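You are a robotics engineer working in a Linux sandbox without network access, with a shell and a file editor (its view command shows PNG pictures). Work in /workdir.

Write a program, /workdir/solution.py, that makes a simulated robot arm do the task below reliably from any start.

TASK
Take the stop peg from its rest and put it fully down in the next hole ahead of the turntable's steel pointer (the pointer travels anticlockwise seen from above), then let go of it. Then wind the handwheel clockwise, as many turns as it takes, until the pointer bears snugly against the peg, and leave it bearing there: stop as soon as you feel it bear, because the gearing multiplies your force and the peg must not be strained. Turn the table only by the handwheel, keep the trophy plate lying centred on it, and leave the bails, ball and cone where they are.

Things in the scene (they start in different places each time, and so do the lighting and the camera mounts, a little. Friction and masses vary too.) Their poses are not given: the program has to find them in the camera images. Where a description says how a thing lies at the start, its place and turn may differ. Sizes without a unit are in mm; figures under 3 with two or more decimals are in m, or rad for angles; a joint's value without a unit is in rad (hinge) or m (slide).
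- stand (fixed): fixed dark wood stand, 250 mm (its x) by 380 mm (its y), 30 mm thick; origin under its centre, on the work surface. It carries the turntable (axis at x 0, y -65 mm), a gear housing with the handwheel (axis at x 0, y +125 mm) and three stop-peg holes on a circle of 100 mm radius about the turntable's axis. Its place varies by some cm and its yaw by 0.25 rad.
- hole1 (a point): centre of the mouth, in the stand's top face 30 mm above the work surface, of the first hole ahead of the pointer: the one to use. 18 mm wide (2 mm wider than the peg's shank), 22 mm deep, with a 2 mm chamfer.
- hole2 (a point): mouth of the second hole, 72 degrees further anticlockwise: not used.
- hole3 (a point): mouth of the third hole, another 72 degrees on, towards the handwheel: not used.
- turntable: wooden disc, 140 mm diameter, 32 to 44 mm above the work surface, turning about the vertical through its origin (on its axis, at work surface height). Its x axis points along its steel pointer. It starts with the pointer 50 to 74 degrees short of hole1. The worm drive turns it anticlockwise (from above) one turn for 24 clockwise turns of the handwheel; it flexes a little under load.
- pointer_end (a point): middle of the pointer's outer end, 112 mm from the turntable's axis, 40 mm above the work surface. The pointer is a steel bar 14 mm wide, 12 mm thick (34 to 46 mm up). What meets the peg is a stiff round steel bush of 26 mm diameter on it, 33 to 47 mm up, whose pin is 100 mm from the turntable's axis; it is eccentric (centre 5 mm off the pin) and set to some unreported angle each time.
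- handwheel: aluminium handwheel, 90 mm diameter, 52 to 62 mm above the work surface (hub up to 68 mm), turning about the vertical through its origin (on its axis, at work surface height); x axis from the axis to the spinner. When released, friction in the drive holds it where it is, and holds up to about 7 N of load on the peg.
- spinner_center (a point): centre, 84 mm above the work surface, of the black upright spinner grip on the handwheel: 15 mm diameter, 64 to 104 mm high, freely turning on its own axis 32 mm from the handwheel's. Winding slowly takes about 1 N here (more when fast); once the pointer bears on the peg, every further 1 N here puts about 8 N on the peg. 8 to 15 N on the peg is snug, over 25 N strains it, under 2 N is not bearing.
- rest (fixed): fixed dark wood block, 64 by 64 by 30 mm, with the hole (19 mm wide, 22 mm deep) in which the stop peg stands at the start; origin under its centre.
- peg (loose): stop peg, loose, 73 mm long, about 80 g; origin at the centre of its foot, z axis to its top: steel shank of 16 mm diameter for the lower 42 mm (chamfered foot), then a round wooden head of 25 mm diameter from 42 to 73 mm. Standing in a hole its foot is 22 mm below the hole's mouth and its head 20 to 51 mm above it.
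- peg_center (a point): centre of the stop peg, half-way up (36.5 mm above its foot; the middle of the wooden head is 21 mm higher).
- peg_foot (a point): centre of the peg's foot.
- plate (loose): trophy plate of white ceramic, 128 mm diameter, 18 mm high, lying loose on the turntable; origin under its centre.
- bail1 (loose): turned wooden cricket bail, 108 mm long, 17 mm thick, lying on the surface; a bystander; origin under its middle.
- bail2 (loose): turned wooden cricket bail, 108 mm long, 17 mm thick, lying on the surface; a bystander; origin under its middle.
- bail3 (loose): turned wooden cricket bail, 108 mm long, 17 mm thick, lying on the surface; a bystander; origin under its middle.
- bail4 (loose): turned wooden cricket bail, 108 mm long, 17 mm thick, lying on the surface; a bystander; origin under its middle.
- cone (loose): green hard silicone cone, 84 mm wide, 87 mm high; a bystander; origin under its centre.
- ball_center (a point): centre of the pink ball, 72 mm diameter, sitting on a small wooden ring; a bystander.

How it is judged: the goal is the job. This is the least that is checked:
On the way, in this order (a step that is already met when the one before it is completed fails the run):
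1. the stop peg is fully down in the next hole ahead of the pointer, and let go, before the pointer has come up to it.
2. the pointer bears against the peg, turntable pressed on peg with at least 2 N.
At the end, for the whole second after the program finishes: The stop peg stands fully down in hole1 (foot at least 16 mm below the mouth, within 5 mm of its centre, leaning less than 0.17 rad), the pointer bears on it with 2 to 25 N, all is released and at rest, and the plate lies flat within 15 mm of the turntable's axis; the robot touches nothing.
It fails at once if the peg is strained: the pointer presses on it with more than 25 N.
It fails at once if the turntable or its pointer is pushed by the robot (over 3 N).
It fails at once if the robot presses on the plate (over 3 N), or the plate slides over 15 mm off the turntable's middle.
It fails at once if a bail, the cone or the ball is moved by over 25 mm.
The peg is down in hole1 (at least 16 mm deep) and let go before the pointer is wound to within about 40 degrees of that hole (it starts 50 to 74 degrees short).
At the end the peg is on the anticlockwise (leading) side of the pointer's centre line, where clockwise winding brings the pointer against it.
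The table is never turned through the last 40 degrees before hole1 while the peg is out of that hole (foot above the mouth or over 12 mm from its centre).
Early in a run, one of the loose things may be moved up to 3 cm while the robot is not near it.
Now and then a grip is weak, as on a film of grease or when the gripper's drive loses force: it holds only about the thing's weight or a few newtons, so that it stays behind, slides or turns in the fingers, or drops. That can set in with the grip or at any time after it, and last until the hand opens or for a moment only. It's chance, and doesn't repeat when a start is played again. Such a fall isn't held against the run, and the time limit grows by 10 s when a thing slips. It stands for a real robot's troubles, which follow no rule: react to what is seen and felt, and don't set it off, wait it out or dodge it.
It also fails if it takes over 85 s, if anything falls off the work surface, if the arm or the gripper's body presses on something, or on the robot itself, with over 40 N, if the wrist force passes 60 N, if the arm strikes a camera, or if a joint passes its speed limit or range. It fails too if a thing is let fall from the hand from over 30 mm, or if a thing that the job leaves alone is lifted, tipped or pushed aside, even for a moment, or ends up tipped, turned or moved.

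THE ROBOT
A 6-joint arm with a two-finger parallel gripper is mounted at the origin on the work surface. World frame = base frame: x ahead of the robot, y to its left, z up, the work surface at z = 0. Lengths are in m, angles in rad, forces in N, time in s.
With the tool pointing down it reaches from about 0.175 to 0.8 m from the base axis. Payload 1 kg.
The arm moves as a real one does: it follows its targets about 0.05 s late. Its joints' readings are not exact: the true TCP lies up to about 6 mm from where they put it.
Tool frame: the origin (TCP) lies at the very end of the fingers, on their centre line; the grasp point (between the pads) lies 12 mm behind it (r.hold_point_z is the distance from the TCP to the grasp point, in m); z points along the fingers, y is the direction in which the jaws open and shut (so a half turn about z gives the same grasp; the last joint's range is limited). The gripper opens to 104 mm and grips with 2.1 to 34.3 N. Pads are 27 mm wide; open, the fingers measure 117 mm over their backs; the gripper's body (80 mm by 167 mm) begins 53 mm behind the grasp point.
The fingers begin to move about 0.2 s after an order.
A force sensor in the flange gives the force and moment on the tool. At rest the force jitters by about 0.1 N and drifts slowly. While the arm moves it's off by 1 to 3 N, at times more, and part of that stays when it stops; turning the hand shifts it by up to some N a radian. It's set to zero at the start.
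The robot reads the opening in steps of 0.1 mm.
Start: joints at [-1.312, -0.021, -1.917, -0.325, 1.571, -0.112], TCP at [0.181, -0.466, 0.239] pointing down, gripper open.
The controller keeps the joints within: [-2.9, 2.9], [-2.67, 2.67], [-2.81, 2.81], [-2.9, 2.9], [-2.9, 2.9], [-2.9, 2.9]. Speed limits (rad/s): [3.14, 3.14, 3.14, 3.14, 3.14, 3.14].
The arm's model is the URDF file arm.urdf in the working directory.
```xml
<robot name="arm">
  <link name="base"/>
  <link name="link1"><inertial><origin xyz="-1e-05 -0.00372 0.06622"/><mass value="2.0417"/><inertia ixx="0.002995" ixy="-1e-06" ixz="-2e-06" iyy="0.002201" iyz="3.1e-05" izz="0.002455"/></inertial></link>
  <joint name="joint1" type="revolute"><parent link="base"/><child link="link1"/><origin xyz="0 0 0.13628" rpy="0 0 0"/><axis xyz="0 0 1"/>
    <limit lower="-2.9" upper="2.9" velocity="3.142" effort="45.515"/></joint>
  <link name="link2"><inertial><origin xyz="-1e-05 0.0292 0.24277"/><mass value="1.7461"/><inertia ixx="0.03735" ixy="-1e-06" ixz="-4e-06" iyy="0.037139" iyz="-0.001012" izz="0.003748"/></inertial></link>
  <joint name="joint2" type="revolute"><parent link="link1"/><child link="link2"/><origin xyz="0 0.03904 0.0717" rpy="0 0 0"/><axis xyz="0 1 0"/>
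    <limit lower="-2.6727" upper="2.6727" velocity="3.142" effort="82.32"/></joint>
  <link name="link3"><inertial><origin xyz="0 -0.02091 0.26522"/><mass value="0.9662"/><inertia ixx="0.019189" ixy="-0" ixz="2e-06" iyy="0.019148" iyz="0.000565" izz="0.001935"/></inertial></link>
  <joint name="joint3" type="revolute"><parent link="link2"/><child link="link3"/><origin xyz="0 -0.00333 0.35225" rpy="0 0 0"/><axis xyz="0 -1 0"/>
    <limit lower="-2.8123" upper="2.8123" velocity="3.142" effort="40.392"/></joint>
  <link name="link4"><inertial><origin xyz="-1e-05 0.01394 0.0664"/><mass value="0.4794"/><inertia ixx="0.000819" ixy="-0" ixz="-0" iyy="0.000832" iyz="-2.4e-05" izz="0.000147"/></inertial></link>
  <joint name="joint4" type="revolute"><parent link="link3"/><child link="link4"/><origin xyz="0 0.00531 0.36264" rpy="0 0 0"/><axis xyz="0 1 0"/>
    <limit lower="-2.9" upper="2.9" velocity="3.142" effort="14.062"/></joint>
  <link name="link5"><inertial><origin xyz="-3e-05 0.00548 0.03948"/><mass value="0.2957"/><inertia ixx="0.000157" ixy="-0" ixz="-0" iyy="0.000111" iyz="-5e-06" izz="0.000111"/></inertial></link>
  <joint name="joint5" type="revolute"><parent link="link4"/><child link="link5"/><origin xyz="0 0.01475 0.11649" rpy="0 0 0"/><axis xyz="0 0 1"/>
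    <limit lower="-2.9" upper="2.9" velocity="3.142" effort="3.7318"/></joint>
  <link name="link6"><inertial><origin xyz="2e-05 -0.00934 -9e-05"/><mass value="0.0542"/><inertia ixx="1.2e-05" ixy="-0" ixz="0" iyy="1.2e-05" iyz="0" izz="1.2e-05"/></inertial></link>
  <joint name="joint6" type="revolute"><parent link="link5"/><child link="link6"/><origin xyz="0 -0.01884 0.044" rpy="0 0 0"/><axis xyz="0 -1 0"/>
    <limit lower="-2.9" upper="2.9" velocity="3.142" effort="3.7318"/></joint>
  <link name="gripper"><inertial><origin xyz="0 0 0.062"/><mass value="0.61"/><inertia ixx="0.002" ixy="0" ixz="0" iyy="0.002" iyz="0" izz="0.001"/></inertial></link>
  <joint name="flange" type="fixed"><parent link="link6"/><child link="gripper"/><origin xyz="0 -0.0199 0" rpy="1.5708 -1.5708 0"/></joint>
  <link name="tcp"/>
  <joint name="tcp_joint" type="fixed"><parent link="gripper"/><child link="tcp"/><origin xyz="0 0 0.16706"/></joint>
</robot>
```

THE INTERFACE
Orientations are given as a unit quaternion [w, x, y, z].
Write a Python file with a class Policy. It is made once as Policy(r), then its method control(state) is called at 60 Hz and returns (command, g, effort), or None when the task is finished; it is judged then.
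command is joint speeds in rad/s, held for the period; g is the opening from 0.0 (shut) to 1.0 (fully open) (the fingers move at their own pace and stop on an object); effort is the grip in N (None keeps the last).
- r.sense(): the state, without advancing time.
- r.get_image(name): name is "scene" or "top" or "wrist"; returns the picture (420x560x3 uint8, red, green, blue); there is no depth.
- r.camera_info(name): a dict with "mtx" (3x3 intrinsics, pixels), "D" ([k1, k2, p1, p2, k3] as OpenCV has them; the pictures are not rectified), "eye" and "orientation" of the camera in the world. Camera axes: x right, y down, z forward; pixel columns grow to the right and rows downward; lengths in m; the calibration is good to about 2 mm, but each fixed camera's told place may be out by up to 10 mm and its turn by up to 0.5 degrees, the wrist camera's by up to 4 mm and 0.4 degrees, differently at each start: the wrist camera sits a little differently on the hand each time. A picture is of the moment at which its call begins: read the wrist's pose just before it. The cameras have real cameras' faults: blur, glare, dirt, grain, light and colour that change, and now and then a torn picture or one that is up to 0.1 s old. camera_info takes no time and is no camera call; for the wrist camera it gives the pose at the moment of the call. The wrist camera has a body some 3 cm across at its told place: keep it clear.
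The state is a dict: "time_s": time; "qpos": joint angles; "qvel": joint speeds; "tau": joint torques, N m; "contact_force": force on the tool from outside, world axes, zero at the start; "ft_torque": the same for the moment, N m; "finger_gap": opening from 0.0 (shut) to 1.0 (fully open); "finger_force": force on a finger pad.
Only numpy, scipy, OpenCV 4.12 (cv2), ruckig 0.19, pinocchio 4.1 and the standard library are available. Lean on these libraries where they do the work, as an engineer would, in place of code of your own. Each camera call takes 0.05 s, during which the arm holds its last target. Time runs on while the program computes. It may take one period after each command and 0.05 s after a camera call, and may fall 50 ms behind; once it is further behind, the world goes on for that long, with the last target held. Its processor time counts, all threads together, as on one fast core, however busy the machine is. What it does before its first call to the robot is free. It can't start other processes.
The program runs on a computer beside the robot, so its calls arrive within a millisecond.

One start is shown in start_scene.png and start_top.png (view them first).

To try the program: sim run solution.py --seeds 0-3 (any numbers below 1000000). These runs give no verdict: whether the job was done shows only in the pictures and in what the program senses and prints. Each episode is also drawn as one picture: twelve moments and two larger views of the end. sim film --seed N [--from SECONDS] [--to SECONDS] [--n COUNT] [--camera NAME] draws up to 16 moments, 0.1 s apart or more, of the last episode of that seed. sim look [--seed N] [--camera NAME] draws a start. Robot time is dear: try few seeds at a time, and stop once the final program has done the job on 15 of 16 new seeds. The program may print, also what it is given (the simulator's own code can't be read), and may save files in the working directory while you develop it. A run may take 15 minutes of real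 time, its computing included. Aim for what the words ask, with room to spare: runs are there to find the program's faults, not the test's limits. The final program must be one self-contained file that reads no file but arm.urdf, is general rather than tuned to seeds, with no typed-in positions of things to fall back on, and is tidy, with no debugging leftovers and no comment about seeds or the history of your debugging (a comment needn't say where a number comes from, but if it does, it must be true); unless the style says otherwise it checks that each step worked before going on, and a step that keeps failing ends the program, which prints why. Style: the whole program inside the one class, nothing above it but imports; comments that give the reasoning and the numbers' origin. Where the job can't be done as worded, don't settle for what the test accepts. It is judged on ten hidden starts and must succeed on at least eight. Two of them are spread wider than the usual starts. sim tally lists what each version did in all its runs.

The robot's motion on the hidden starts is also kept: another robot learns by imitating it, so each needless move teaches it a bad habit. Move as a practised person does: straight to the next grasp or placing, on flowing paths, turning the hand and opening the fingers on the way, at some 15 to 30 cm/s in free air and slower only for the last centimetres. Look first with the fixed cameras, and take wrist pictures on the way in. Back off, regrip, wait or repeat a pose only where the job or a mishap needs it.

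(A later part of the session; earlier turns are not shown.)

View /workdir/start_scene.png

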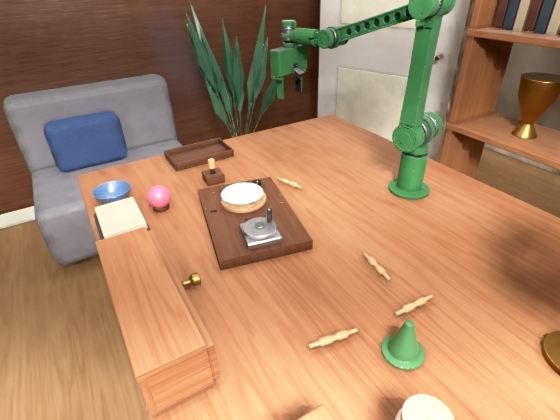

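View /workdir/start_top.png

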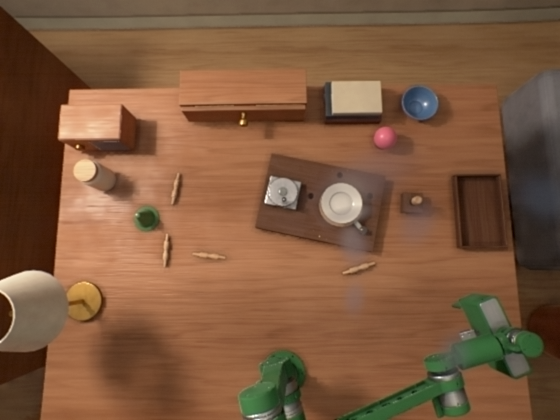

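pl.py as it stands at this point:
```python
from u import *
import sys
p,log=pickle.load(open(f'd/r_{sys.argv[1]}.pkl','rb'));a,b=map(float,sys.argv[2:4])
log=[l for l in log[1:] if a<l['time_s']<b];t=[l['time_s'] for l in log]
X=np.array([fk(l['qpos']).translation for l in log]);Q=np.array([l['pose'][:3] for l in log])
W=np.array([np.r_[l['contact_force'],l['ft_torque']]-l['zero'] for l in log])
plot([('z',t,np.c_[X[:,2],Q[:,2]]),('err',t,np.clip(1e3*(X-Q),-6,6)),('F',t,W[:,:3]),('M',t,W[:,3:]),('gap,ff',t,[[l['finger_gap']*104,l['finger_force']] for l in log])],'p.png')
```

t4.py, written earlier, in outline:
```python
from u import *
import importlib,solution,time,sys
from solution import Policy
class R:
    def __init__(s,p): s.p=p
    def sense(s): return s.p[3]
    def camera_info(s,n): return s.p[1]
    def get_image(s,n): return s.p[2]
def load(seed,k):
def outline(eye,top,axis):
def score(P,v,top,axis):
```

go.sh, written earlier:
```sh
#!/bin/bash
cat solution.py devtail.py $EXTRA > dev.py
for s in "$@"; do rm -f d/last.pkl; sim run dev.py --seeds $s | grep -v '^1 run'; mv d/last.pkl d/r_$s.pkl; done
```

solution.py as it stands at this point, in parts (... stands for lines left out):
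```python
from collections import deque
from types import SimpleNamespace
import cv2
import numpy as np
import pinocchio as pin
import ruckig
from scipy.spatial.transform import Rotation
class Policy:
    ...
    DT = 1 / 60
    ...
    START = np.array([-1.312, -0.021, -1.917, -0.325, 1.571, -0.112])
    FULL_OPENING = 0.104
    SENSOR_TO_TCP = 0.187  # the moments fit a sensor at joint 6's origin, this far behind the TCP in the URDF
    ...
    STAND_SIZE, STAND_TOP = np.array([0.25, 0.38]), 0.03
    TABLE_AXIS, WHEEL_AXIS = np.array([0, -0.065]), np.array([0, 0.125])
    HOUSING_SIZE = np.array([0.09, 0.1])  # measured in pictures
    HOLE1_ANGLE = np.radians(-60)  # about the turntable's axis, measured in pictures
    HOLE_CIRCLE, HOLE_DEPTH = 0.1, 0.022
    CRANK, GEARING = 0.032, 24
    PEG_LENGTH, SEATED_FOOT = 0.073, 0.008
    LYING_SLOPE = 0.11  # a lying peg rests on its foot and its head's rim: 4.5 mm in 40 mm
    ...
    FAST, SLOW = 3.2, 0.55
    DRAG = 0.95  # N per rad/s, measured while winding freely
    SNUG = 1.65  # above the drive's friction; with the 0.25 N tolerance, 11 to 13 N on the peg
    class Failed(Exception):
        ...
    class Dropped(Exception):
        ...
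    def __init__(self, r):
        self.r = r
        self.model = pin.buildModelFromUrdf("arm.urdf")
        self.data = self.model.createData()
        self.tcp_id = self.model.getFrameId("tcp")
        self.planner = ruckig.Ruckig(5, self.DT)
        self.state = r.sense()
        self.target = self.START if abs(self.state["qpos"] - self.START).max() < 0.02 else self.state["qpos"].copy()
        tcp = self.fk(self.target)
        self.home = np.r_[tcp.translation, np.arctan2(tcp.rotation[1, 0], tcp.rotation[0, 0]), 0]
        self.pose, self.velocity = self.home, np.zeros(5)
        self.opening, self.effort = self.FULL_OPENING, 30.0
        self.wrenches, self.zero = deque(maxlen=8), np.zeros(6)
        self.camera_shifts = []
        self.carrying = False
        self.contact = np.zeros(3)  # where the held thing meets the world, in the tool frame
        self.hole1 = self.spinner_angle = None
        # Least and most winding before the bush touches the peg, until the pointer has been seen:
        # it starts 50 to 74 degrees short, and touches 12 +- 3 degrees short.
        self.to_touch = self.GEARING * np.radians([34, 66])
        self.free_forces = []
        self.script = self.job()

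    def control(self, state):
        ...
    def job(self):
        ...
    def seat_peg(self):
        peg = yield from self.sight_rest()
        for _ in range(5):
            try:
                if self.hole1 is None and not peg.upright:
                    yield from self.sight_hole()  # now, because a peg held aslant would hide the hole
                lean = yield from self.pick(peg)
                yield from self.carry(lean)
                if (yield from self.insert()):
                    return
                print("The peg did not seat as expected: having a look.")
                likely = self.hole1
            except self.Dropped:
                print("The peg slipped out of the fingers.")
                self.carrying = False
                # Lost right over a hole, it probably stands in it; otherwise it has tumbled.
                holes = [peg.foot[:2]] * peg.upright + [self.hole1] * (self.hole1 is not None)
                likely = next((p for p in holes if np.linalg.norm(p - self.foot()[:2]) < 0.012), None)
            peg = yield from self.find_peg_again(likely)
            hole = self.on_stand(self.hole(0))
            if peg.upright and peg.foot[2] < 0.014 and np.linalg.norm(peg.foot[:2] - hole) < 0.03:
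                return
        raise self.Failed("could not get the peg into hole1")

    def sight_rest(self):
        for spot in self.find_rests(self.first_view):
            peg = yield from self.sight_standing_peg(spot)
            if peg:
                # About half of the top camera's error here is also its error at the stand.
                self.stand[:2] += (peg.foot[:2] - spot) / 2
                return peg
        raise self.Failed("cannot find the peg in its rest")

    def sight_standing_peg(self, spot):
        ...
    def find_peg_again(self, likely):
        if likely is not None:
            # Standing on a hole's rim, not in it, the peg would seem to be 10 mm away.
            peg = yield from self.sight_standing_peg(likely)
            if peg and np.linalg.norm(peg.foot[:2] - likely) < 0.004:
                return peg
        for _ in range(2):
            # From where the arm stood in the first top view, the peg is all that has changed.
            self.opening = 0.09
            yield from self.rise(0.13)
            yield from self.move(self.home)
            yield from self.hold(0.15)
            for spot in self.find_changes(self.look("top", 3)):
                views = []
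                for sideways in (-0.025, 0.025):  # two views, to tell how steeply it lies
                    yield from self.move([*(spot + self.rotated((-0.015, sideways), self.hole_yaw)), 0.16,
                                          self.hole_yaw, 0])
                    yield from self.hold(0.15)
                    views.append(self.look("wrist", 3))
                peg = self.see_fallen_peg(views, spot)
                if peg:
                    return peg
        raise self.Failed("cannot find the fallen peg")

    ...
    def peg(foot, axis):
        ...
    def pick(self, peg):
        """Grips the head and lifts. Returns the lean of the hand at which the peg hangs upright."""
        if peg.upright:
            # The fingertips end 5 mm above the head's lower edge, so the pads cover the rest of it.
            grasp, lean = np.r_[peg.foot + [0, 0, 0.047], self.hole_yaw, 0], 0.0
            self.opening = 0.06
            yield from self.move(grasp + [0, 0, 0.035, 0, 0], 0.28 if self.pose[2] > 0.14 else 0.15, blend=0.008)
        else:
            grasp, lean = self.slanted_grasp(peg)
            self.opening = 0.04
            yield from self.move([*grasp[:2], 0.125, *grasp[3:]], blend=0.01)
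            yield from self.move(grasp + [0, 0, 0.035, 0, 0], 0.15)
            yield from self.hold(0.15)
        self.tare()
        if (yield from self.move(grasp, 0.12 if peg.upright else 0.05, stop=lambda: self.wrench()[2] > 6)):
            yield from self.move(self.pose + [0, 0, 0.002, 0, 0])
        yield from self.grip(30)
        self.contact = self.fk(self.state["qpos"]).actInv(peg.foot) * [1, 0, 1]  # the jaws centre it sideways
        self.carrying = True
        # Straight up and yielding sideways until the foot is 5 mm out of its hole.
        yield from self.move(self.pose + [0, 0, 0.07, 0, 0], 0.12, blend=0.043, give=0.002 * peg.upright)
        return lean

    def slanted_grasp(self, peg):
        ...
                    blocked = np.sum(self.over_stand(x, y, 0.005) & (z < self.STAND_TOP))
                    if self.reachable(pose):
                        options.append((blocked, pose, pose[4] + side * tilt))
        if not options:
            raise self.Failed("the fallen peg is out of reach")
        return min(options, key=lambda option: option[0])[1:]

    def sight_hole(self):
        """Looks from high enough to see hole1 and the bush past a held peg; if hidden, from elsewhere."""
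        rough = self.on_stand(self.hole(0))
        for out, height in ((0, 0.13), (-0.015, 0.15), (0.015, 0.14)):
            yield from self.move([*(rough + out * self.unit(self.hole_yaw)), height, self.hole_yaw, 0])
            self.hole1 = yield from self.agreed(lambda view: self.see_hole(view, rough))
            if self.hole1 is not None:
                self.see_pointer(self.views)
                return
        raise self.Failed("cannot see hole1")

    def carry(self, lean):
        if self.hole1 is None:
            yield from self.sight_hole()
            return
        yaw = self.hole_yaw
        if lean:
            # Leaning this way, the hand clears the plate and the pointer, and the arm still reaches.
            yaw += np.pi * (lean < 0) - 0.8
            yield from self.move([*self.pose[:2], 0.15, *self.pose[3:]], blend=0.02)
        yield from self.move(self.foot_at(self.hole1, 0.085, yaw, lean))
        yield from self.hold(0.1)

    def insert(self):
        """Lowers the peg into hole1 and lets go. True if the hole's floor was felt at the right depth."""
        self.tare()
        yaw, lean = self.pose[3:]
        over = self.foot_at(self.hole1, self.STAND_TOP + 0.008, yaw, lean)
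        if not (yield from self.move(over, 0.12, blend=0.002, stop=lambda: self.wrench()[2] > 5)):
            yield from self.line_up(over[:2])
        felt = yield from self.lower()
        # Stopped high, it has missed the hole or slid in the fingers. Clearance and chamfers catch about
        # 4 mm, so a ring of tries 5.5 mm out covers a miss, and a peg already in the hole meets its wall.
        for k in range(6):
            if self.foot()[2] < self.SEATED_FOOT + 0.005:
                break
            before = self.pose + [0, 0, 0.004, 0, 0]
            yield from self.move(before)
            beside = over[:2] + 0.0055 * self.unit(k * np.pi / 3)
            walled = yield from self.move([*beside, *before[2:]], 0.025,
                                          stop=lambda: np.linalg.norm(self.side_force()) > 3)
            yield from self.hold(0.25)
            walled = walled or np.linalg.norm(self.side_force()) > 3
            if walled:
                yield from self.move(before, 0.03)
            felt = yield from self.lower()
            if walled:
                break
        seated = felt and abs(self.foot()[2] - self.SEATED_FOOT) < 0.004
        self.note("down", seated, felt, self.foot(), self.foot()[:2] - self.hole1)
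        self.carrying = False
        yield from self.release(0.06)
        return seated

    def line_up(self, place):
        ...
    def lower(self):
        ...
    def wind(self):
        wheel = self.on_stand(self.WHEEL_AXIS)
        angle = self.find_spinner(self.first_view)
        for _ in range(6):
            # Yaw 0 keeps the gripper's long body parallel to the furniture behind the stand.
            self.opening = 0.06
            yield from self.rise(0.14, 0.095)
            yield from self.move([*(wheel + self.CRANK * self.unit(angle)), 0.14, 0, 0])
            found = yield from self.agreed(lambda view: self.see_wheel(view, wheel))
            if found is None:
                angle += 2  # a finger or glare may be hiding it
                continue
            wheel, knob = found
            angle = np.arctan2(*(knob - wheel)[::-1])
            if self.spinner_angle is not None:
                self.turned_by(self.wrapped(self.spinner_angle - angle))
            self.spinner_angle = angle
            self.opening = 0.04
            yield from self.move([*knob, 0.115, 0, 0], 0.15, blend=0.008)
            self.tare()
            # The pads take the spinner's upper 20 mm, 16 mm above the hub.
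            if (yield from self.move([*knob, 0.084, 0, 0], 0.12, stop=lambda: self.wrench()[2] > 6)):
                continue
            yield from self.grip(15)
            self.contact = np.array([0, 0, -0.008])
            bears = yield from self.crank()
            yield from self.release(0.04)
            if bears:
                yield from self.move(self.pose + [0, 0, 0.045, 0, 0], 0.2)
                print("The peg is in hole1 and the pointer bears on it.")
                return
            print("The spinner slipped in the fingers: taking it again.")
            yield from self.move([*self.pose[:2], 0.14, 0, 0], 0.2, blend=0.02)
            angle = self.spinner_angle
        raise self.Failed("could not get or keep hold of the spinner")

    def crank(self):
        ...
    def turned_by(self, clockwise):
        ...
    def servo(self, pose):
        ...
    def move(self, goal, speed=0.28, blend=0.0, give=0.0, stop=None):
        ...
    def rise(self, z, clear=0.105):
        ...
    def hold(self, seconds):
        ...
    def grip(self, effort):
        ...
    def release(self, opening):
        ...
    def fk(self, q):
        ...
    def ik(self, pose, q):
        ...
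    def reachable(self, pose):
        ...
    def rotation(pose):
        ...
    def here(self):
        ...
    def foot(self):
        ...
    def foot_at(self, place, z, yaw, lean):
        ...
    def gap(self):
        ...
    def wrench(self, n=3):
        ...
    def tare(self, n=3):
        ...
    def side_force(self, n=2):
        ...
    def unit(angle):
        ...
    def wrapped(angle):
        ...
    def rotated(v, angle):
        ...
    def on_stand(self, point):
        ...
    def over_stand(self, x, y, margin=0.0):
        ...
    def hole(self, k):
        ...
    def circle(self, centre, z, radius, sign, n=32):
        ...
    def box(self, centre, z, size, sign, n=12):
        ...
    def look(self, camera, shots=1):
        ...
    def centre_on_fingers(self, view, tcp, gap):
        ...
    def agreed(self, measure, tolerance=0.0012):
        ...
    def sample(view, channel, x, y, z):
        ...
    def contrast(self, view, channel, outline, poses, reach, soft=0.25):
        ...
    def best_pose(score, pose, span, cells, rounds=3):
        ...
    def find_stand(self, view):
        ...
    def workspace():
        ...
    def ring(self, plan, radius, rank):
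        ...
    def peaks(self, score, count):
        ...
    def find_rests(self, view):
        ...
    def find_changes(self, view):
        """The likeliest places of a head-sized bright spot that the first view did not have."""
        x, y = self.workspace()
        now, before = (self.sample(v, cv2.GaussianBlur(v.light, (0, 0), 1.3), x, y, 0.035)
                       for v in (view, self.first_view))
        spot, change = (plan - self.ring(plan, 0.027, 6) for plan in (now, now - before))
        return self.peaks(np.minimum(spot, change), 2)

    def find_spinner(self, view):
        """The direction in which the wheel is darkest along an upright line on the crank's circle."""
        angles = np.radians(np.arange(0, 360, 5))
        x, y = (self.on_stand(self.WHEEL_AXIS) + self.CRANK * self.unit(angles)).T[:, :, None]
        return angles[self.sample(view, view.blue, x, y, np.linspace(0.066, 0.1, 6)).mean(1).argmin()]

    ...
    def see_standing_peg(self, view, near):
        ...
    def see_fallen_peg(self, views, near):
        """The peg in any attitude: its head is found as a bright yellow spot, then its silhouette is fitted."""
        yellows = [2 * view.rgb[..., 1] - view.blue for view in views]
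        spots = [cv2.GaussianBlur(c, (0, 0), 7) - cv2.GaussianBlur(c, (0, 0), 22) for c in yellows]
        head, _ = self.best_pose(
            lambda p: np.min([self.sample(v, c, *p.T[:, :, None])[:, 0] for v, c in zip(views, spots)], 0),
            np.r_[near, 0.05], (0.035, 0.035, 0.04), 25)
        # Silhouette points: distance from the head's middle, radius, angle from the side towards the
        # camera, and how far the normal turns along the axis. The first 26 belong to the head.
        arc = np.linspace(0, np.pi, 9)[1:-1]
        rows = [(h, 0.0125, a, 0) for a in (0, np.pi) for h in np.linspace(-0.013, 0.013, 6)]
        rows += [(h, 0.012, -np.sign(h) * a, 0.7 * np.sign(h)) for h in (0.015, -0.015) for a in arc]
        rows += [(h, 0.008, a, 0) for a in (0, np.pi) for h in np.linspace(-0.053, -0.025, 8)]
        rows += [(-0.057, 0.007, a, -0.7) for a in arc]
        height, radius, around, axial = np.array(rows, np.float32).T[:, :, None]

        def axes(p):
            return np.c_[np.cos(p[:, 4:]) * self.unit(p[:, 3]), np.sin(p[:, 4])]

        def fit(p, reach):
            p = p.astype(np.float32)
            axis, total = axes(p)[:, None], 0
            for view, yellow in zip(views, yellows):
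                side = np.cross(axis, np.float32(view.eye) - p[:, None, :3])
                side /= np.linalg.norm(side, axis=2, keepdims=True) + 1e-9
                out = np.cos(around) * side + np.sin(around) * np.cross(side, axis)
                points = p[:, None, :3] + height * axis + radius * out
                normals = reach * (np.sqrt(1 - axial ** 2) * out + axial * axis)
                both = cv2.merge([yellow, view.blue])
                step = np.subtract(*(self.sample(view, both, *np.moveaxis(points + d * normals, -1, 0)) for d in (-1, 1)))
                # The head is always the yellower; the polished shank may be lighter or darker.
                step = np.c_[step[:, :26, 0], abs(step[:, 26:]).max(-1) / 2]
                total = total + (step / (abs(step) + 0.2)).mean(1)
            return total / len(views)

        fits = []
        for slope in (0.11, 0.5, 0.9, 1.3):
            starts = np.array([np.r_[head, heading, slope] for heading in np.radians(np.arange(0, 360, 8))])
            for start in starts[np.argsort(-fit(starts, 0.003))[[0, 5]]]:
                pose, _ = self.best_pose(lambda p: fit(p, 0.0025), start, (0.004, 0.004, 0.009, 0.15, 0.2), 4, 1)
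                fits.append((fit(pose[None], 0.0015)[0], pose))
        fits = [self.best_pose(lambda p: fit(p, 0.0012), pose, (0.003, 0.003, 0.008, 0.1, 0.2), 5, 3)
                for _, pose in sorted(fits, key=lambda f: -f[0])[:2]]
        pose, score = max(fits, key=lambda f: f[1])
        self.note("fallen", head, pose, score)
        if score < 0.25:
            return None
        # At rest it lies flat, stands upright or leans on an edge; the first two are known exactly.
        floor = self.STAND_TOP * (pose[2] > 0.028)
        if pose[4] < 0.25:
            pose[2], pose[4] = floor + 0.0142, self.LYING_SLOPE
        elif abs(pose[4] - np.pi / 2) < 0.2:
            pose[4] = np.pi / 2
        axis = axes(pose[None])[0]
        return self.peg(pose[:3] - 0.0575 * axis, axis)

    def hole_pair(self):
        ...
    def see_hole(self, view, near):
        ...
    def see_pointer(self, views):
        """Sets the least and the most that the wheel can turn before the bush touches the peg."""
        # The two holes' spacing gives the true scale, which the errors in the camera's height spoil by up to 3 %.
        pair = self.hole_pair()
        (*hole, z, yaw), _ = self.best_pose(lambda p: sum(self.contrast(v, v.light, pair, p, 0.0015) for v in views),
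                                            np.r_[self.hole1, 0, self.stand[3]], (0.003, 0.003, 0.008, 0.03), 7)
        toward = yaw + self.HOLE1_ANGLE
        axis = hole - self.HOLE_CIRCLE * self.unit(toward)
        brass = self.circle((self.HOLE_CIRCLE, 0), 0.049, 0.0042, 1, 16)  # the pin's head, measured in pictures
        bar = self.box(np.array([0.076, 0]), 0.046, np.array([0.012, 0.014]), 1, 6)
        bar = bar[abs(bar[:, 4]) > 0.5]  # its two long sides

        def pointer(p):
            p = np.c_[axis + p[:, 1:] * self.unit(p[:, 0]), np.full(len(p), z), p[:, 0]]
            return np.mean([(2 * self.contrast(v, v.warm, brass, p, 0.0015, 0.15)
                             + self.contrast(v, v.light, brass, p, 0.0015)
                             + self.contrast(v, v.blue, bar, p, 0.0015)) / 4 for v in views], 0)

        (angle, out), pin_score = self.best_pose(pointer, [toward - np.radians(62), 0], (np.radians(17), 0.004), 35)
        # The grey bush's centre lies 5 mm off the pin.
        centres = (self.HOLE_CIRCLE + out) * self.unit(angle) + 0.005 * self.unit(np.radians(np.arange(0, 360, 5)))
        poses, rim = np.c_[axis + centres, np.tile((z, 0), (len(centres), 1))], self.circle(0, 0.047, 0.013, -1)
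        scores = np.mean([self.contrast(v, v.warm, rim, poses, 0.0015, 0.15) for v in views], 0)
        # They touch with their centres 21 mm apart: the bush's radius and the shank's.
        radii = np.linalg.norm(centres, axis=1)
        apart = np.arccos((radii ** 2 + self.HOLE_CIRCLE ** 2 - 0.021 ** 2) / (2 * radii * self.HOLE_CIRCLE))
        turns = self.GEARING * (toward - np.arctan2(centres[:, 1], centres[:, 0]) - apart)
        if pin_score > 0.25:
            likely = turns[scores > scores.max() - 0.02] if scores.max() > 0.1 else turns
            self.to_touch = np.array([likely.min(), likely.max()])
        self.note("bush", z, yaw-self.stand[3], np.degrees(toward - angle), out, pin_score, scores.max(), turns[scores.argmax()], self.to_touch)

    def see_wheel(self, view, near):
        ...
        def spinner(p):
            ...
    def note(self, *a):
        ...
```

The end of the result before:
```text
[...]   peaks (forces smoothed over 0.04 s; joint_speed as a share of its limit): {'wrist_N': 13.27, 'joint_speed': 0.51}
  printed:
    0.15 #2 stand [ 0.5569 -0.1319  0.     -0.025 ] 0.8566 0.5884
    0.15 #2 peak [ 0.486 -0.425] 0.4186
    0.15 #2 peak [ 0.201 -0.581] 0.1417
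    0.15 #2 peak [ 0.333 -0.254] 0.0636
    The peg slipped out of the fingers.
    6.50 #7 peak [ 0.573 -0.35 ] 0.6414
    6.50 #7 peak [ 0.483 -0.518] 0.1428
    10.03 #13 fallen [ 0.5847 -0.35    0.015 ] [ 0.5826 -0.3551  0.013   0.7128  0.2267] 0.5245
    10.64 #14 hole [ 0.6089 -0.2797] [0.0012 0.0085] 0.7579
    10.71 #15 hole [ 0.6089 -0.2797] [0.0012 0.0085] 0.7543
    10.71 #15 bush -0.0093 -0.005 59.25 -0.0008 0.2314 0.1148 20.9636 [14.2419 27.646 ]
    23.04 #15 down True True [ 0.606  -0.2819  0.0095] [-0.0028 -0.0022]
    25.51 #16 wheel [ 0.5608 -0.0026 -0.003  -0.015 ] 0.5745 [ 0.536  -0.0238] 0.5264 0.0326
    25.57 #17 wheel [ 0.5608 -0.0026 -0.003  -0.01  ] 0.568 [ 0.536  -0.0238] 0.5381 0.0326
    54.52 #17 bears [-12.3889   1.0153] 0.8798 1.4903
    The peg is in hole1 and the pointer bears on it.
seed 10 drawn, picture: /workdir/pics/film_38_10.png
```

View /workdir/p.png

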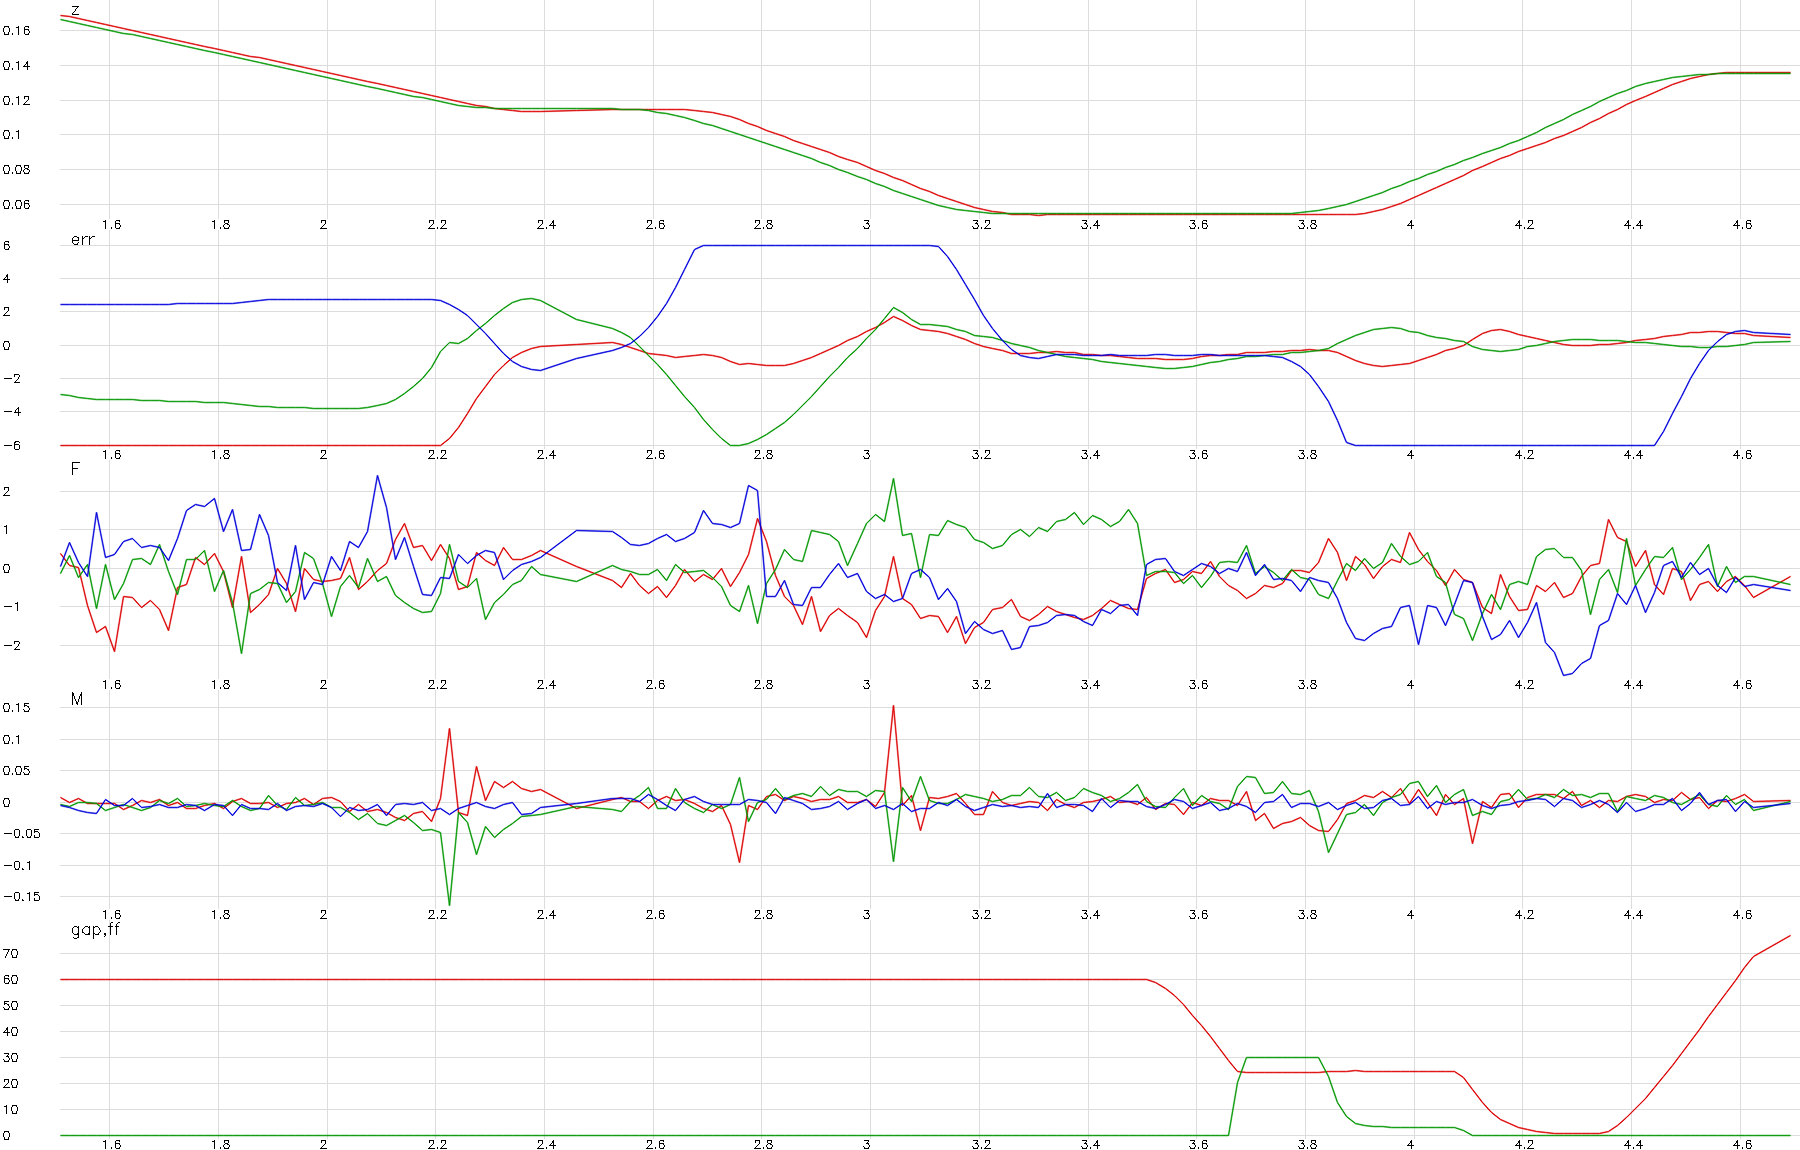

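```bash
cd /workdir; sim film --seed 7 --from 11 --to 16 --n 8; python pl.py 7 11.5 16; sim film --seed 10 --from 11 --to 24 --n 12
```

```text
picture: /workdir/pics/part_0_7.png
picture: /workdir/pics/part_1_10.png
```

View /workdir/pics/part_0_7.png

View /workdir/pics/part_1_10.png

View /workdir/p.png

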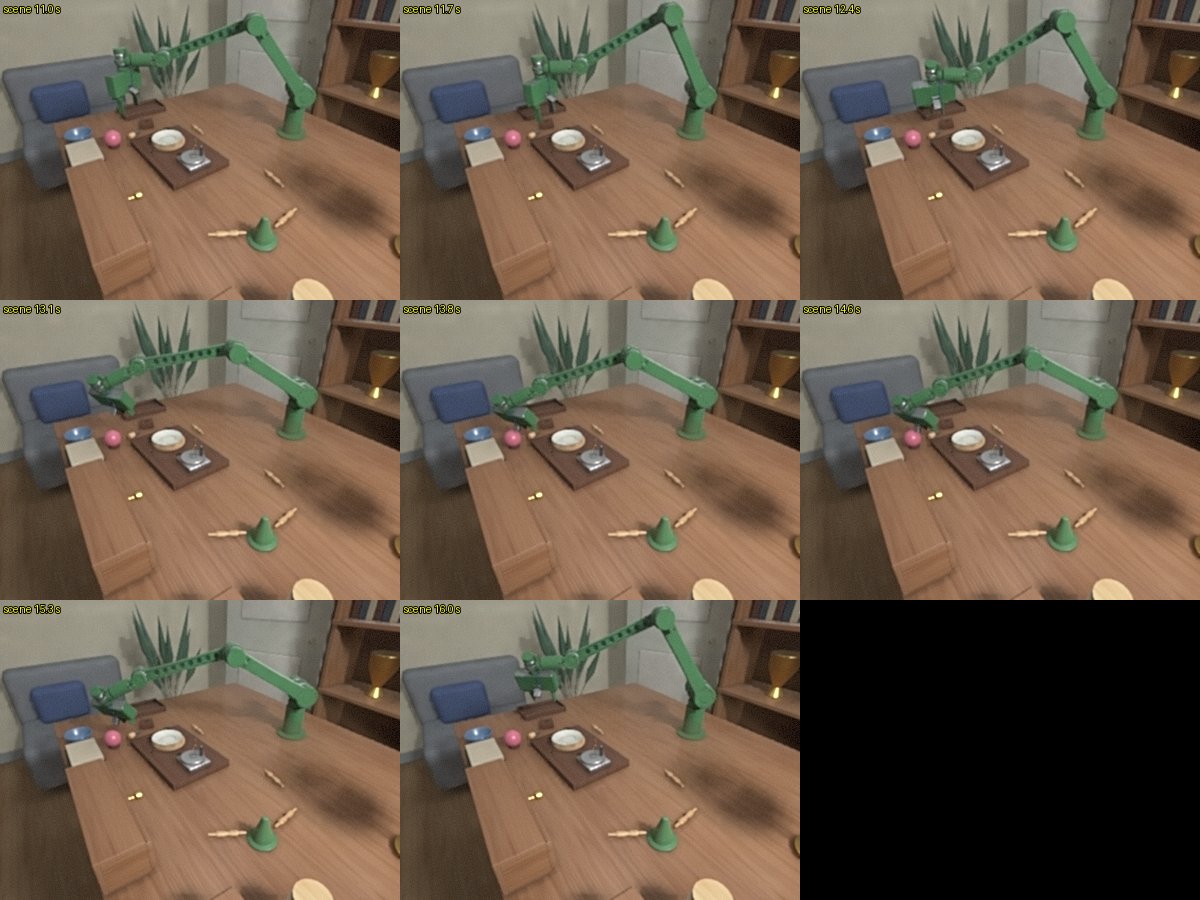

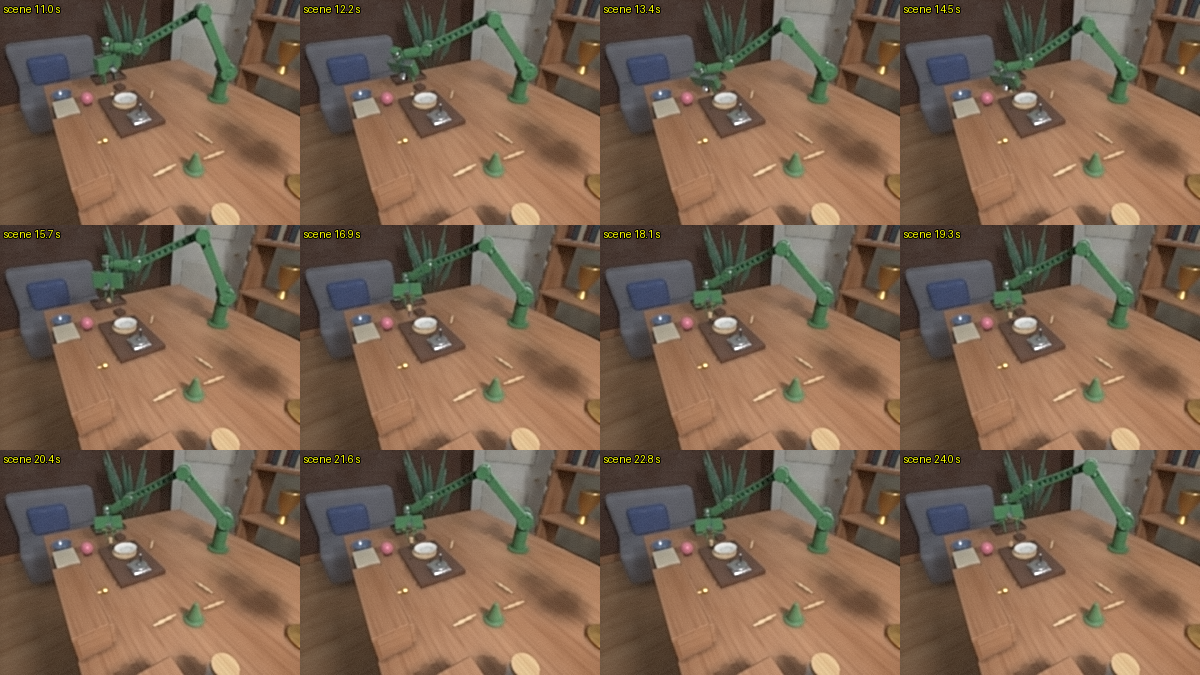

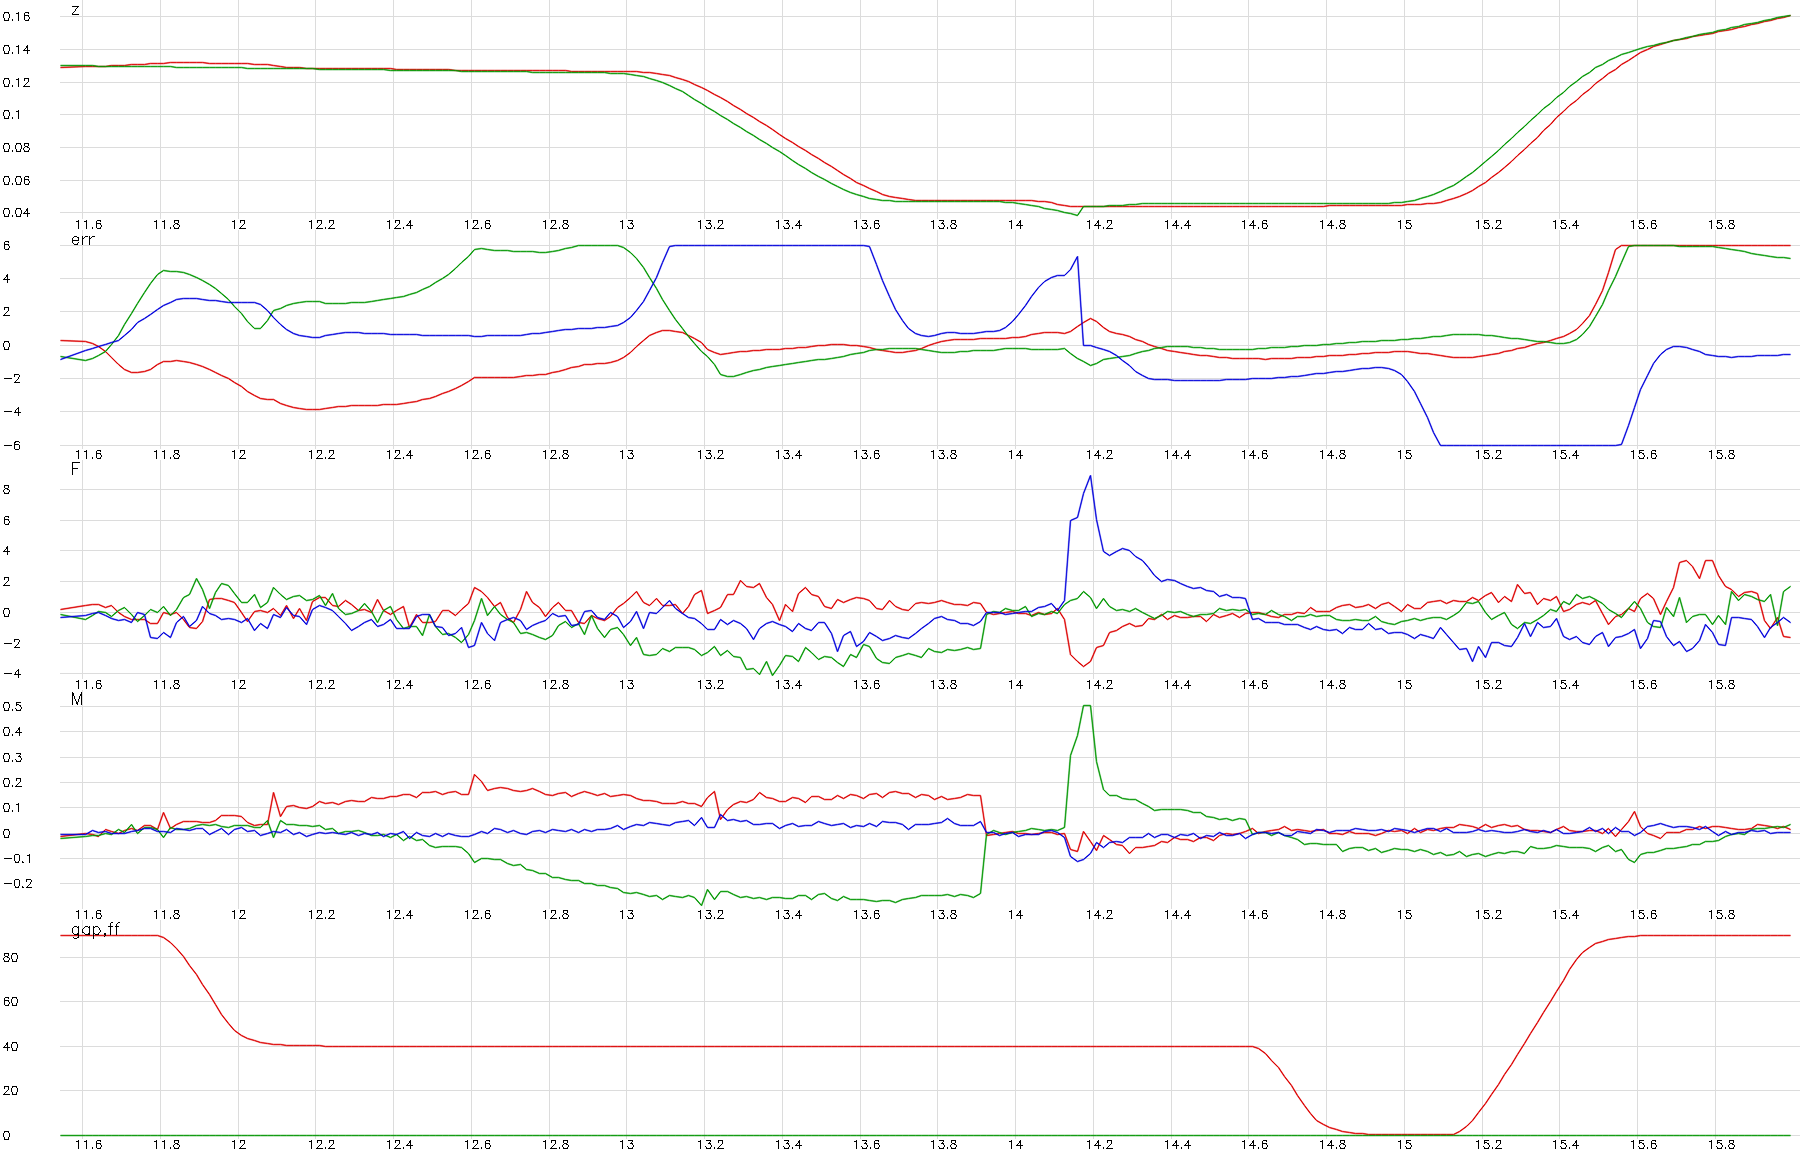

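```bash
cd /workdir; python - <<'E'
s=open('solution.py').read()
def rep(a,b):
    global s
    assert s.count(a)==1,a
    s=s.replace(a,b)
def block(a,b,new):
    global s
    i=s.index(a);j=s.index(b,i);s=s[:i]+new+s[j:]
rep('''                lean = yield from self.pick(peg)
                yield from self.carry(lean)
                if (yield from self.insert()):
                    return
                print("The peg did not seat as expected: having a look.")
                likely = self.hole1
''','''                lean = yield from self.pick(peg)
                if lean is None:
                    print("No room to stand the peg up from where it fell: moving it first.")
                    yield from self.lay_clear()
                    likely = None
                else:
                    yield from self.carry(lean)
                    if (yield from self.insert()):
                        return
                    print("The peg did not seat as expected: having a look.")
                    likely = self.hole1
''')
rep('''                self.stand[:2] += (peg''','''                self.rest = peg.foot[:2]
                self.stand[:2] += (peg''')
rep('''            for spot in self.find_changes(self.look("top", 3)):
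''','''            top = self.look("top", 3)
            self.ball = self.find_ball(top)
            for spot in self.find_changes(top):
''')
rep('''        """Grips the head and lifts. Returns the lean of the hand at which the peg hangs upright."""''','''        """Grips the head and lifts. Returns the lean of the hand at which the peg hangs upright, if any."""''')
rep("0.28 if self.pose[2] > 0.14 else 0.15, blend=0.008","0.15, blend=0.008")
block("        yield from self.grip(30)\n","    def sight_hole(",'''        grasp = self.pose
        for _ in range(3):
            yield from self.grip(30)
            self.contact = self.fk(self.state["qpos"]).actInv(peg.foot) * [1, 0, 1]  # the jaws centre it sideways
            self.carrying = True
            # Straight up and yielding sideways until the foot is 5 mm out of its hole.
            if not (yield from self.move(grasp + [0, 0, 0.07, 0, 0], 0.12, blend=0.043, give=0.002 * peg.upright,
                                         stop=lambda: self.state["finger_force"] < 10)):
                return lean
            if self.gap() < 0.02 or not peg.upright:
                return lean  # past saving here; the fingers will tell if it falls
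            print("The grip has gone weak: taking the peg again before it leaves its hole.")
            self.carrying = False
            yield from self.release(0.04)
            yield from self.move(grasp, 0.12)
        raise self.Failed("the grip on the peg keeps failing")

    def slanted_grasp(self, peg):
        """A fallen peg is taken with the hand leaning over its head; leaning the other way stands it up."""
        if np.linalg.norm((peg.foot + 0.057 * peg.axis)[:2] - self.on_stand(self.TABLE_AXIS)) < 0.07:
            raise self.Failed("the peg fell on the plate, which must not be pressed")
        tilt, azimuth = np.arccos(peg.axis[2]), np.arctan2(peg.foot[1], peg.foot[0])
        options = []
        for share in (0.45, 0.33, 0):  # of the tilt, taken up by leaning now; the rest is needed at the hole
            for along in (0.057, 0.049):
                for side in (1, -1):  # camera uppermost or lowermost
                    heading = np.arctan2(-side * peg.axis[1], -side * peg.axis[0])
                    pose = np.array([0, 0, 0, azimuth + self.wrapped(heading - azimuth), -side * share * tilt])
                    # On a lying peg the pads' middle goes 7 mm high, which keeps their corners off the surface.
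                    pose[:3] = (peg.foot + along * peg.axis + [0, 0, 0.007 * np.sin(tilt) ** 2]
                                + self.rotation(pose) @ [0, 0, 0.0115])
                    lean = pose[4] + side * tilt
                    if self.reachable(pose):
                        # Beyond 1 rad the gripper's body would come down on the stand at the hole.
                        options.append((pose, lean if abs(lean) < 1 else None))
        if not options:
            raise self.Failed("the fallen peg is out of reach")
        return min(options, key=lambda option: self.overlap(option[0]))

    def overlap(self, pose):
        """How deep the hand, open to 40 mm, would be in the things around hole1 after coming straight down."""
        parts = (((-0.014, -0.027, -0.06), (0.014, 0.027, 0)),  # fingers
                 ((-0.04, -0.084, -0.14), (0.04, 0.084, -0.065)),  # body
                 ((0.053, -0.006, -0.17), (0.093, 0.035, -0.128)))  # camera
        points = np.vstack([np.stack(np.meshgrid(*np.linspace(low, high, 9).T), -1).reshape(-1, 3)
                            for low, high in parts])
        x, y, z = (pose[:3] + points @ self.rotation(pose).T).T

        def distance(place):
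            return np.hypot(x - place[0], y - place[1])

        # Heights from the task's text; the radii include the top camera's error.
        tops = [self.STAND_TOP * (self.over_stand(x, y, 0.005) | (distance(self.rest) < 0.046)),
                0.066 * (distance(self.on_stand(self.TABLE_AXIS)) < 0.075),
                0.053 * (distance(self.on_stand(self.hole(-0.86))) < 0.045),  # the pointer, 62 degrees short
                0.11 * (distance(self.on_stand(self.WHEEL_AXIS)) < 0.055),
                0.09 * (distance(self.ball) < 0.05)]
        return max(0.0, (np.max(tops, 0) - z).max())

    def lay_clear(self):
        """Lays the peg on the stand's empty near side, its head towards the robot, where a hand can lean over it."""
        yaw = self.stand[3] + (0 if self.contact[0] > 0 else np.pi * np.sign(-self.stand[3] or 1))
        place = self.on_stand((-0.105, 0.035))
        yield from self.move([*self.pose[:2], 0.14, *self.pose[3:]], blend=0.02)
        yield from self.move([*place, 0.14, yaw, 0], blend=0.02)
        yield from self.move([*place, 0.075, yaw, 0], 0.15)
        yield from self.hold(0.15)
        self.tare()
        yield from self.move([*place, 0.032, yaw, 0], 0.04, stop=lambda: self.wrench()[2] > 4)
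        self.carrying = False
        yield from self.release(0.04)
        yield from self.rise(0.13)

''')
block("    def sight_hole(","    def insert(",'''    def sight_hole(self):
        """Looks from high enough to see hole1 and the bush past a held peg; if either is hidden, from elsewhere."""
        rough = self.on_stand(self.hole(0))
        self.opening = 0.0  # open fingers would hide the bush
        for out, height in ((0, 0.13), (-0.015, 0.15), (0.015, 0.14)):
            yield from self.move([*(rough + out * self.unit(self.hole_yaw)), height, self.hole_yaw, 0])
            hole = yield from self.agreed(lambda view: self.see_hole(view, rough))
            if hole is not None:
                self.hole1 = hole
                if self.see_pointer(self.views):
                    return
        if self.hole1 is None:
            raise self.Failed("cannot see hole1")

    def carry(self, lean):
        if self.hole1 is None:
            yield from self.sight_hole()
            return
        yaw = self.hole_yaw
        if lean:
            # Lean away from the plate, to whichever side is clearest and within reach.
            yaws = [yaw + np.pi * (lean < 0) + turn for turn in (-0.8, -1.1, -0.4, 0, 0.4, 0.8)]
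            poses = [self.foot_at(self.hole1, self.SEATED_FOOT, y, lean) for y in yaws]
            yaw = min(poses, key=lambda pose: self.overlap(pose) + (not self.reachable(pose)))[3]
            yield from self.move([*self.pose[:2], 0.15, *self.pose[3:]], blend=0.02)
        yield from self.move(self.foot_at(self.hole1, 0.085, yaw, lean))
        yield from self.hold(0.1)

''')
rep('''    def find_spinner(''','''    def find_ball(self, view):
        """The pinkest place."""
        x, y = self.workspace()
        pink = cv2.GaussianBlur(view.warm + 2 * (view.blue - view.rgb[..., 1]), (0, 0), 5)
        at = self.sample(view, pink, x, y, 0.045).argmax()
        self.note("ball", x.flat[at], y.flat[at])
        return np.array([x.flat[at], y.flat[at]])

    def find_spinner(''')
rep("if pose[4] < 0.25:","if pose[4] < 0.42:")
rep("if pin_score > 0.25:","if pin_score > 0.32:")
rep("turns[scores.argmax()], self.to_touch)\n","turns[scores.argmax()], self.to_touch)\n        return pin_score > 0.32\n")
rep('''before the bush touches the peg."""''','''before the bush touches the peg. False if unseen."""''')
rep("self.hole1 = self.spinner_angle = None","self.first_view = self.views = None\n        self.stand = self.hole_yaw = self.rest = self.ball = self.hole1 = self.spinner_angle = None")
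open('solution.py','w').write(s)
E
python - <<'E'
import sys;sys.path.insert(0,'/workdir')
from t4 import *
for i in range(16):
    d=pickle.load(open(f'/workdir/d/p0_{i}.pkl','rb'));P=Policy(R((0,d['top'][0],d['top'][1][0],pickle.load(open('/workdir/d/p0_3.pkl','rb'))['st'])));print(P.find_ball(P.look('top')),end=' ')
E
for p in "7 .7" "12 .9"; do set -- $p; (echo "DROP=$2"; cat x3.py) > x.py; EXTRA=x.py ./go.sh $1 | grep -v ' peg \['; done; ./go.sh 11
```

```text
[ 0.744 -0.341] [ 0.726 -0.32 ] [ 0.75  -0.341] [ 0.741 -0.35 ] [ 0.726 -0.338] [ 0.732 -0.341] [ 0.741 -0.341] [ 0.738 -0.341] [ 0.738 -0.347] [ 0.741 -0.344] [ 0.735 -0.341] [ 0.726 -0.341] [ 0.732 -0.335] [ 0.747 -0.335] [ 0.738 -0.332] [ 0.738 -0.335] seed 7: ran (14.63 s, 0.38 s of it while the program computed)
  peaks (forces smoothed over 0.04 s; joint_speed as a share of its limit): {'wrist_N': 1.41, 'joint_speed': 0.46}
  printed:
    0.26 #2 stand [ 0.5356 -0.1256  0.      0.075 ] 0.8356 0.5562
    0.26 #2 peak [ 0.543 -0.446] 0.3147
    0.26 #2 peak [ 0.219 -0.59 ] 0.1243
    0.26 #2 peak [0.525 0.391] 0.0969
    The peg slipped out of the fingers.
    7.03 #7 ball 0.738 -0.341
    7.03 #7 peak [ 0.63  -0.389] 0.6306
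    7.03 #7 peak [ 0.588 -0.398] 0.5509
    10.42 #13 fallen [ 0.6358 -0.3977  0.045 ] [ 0.6364 -0.3953  0.024   5.9497  1.0833] 0.4161
    11.25 #14 hole [ 0.6001 -0.2677] [0.0015 0.0037] 0.6162
    11.32 #15 hole [ 0.5999 -0.2679] [0.0012 0.0035] 0.6115
    11.32 #15 bush 0.002 0.0025 52.5 0.0001 0.7115 0.4265 17.7676 [17.616  17.8958]
    Giving up: the hand's path leaves the arm's reach
seed 7 drawn, picture: /workdir/pics/film_39_7.png
seed 12: stopped at 5.82 s: the force at the wrist passed 60 N (5.82 s, 0.18 s of it while the program computed)
  peaks (forces smoothed over 0.04 s; joint_speed as a share of its limit): {'wrist_N': 62.0, 'joint_speed': 0.35}
  printed:
    0.28 #2 stand [0.5513 0.03   0.     0.74  ] 0.4499 0.0448
    0.28 #2 peak [0.783 0.13 ] 0.3452
    0.28 #2 peak [ 0.555 -0.329] 0.2246
    0.33 #2 peak [0.393 0.214] 0.0637
seed 12 drawn, picture: /workdir/pics/film_40_12.png
seed 11: ran (21.0 s)
  peaks (forces smoothed over 0.04 s; joint_speed as a share of its limit): {'wrist_N': 11.74, 'joint_speed': 0.21}
  printed:
    0.15 #2 stand [ 0.5406  0.0319  0.     -0.235 ] 0.6532 0.398
    0.15 #2 peak [ 0.597 -0.347] 0.2173
    0.15 #2 peak [ 0.204 -0.593] 0.1222
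    0.15 #2 peak [ 0.585 -0.41 ] 0.0308
    2.23 #3 peg [ 0.6009 -0.3366  0.008   0.    ] 0.5118
    2.30 #4 peg [ 0.6012 -0.3363  0.008   0.    ] 0.5036
    The grip has gone weak: taking the peg again before it leaves its hole.
    6.10 #5 hole [ 0.5666 -0.1216] [0.0105 0.0003] 0.7245
    6.17 #6 hole [ 0.5666 -0.1219] [0.0105 0.    ] 0.7248
    6.17 #6 bush -0.002 0.0025 51.25 0.001 0.7289 0.5228 15.6655 [15.5084 15.9459]
    7.80 #6 down True True [ 0.5675 -0.1236  0.0082] [ 0.001  -0.0017]
    10.05 #7 wheel [ 0.5778  0.1569 -0.0037 -0.24  ] 0.5904 [0.5778 0.1892] 0.6915 0.0323
    10.12 #8 wheel [ 0.5778  0.1569 -0.0037 -0.2325] 0.5911 [0.5778 0.1892] 0.6891 0.0323
    18.83 #8 bears [-0.9579 -0.5204] 0.9221 1.4679
    The peg is in hole1 and the pointer bears on it.
seed 11 drawn, picture: /workdir/pics/film_41_11.png
mv: cannot stat 'd/last.pkl': No such file or directory
```

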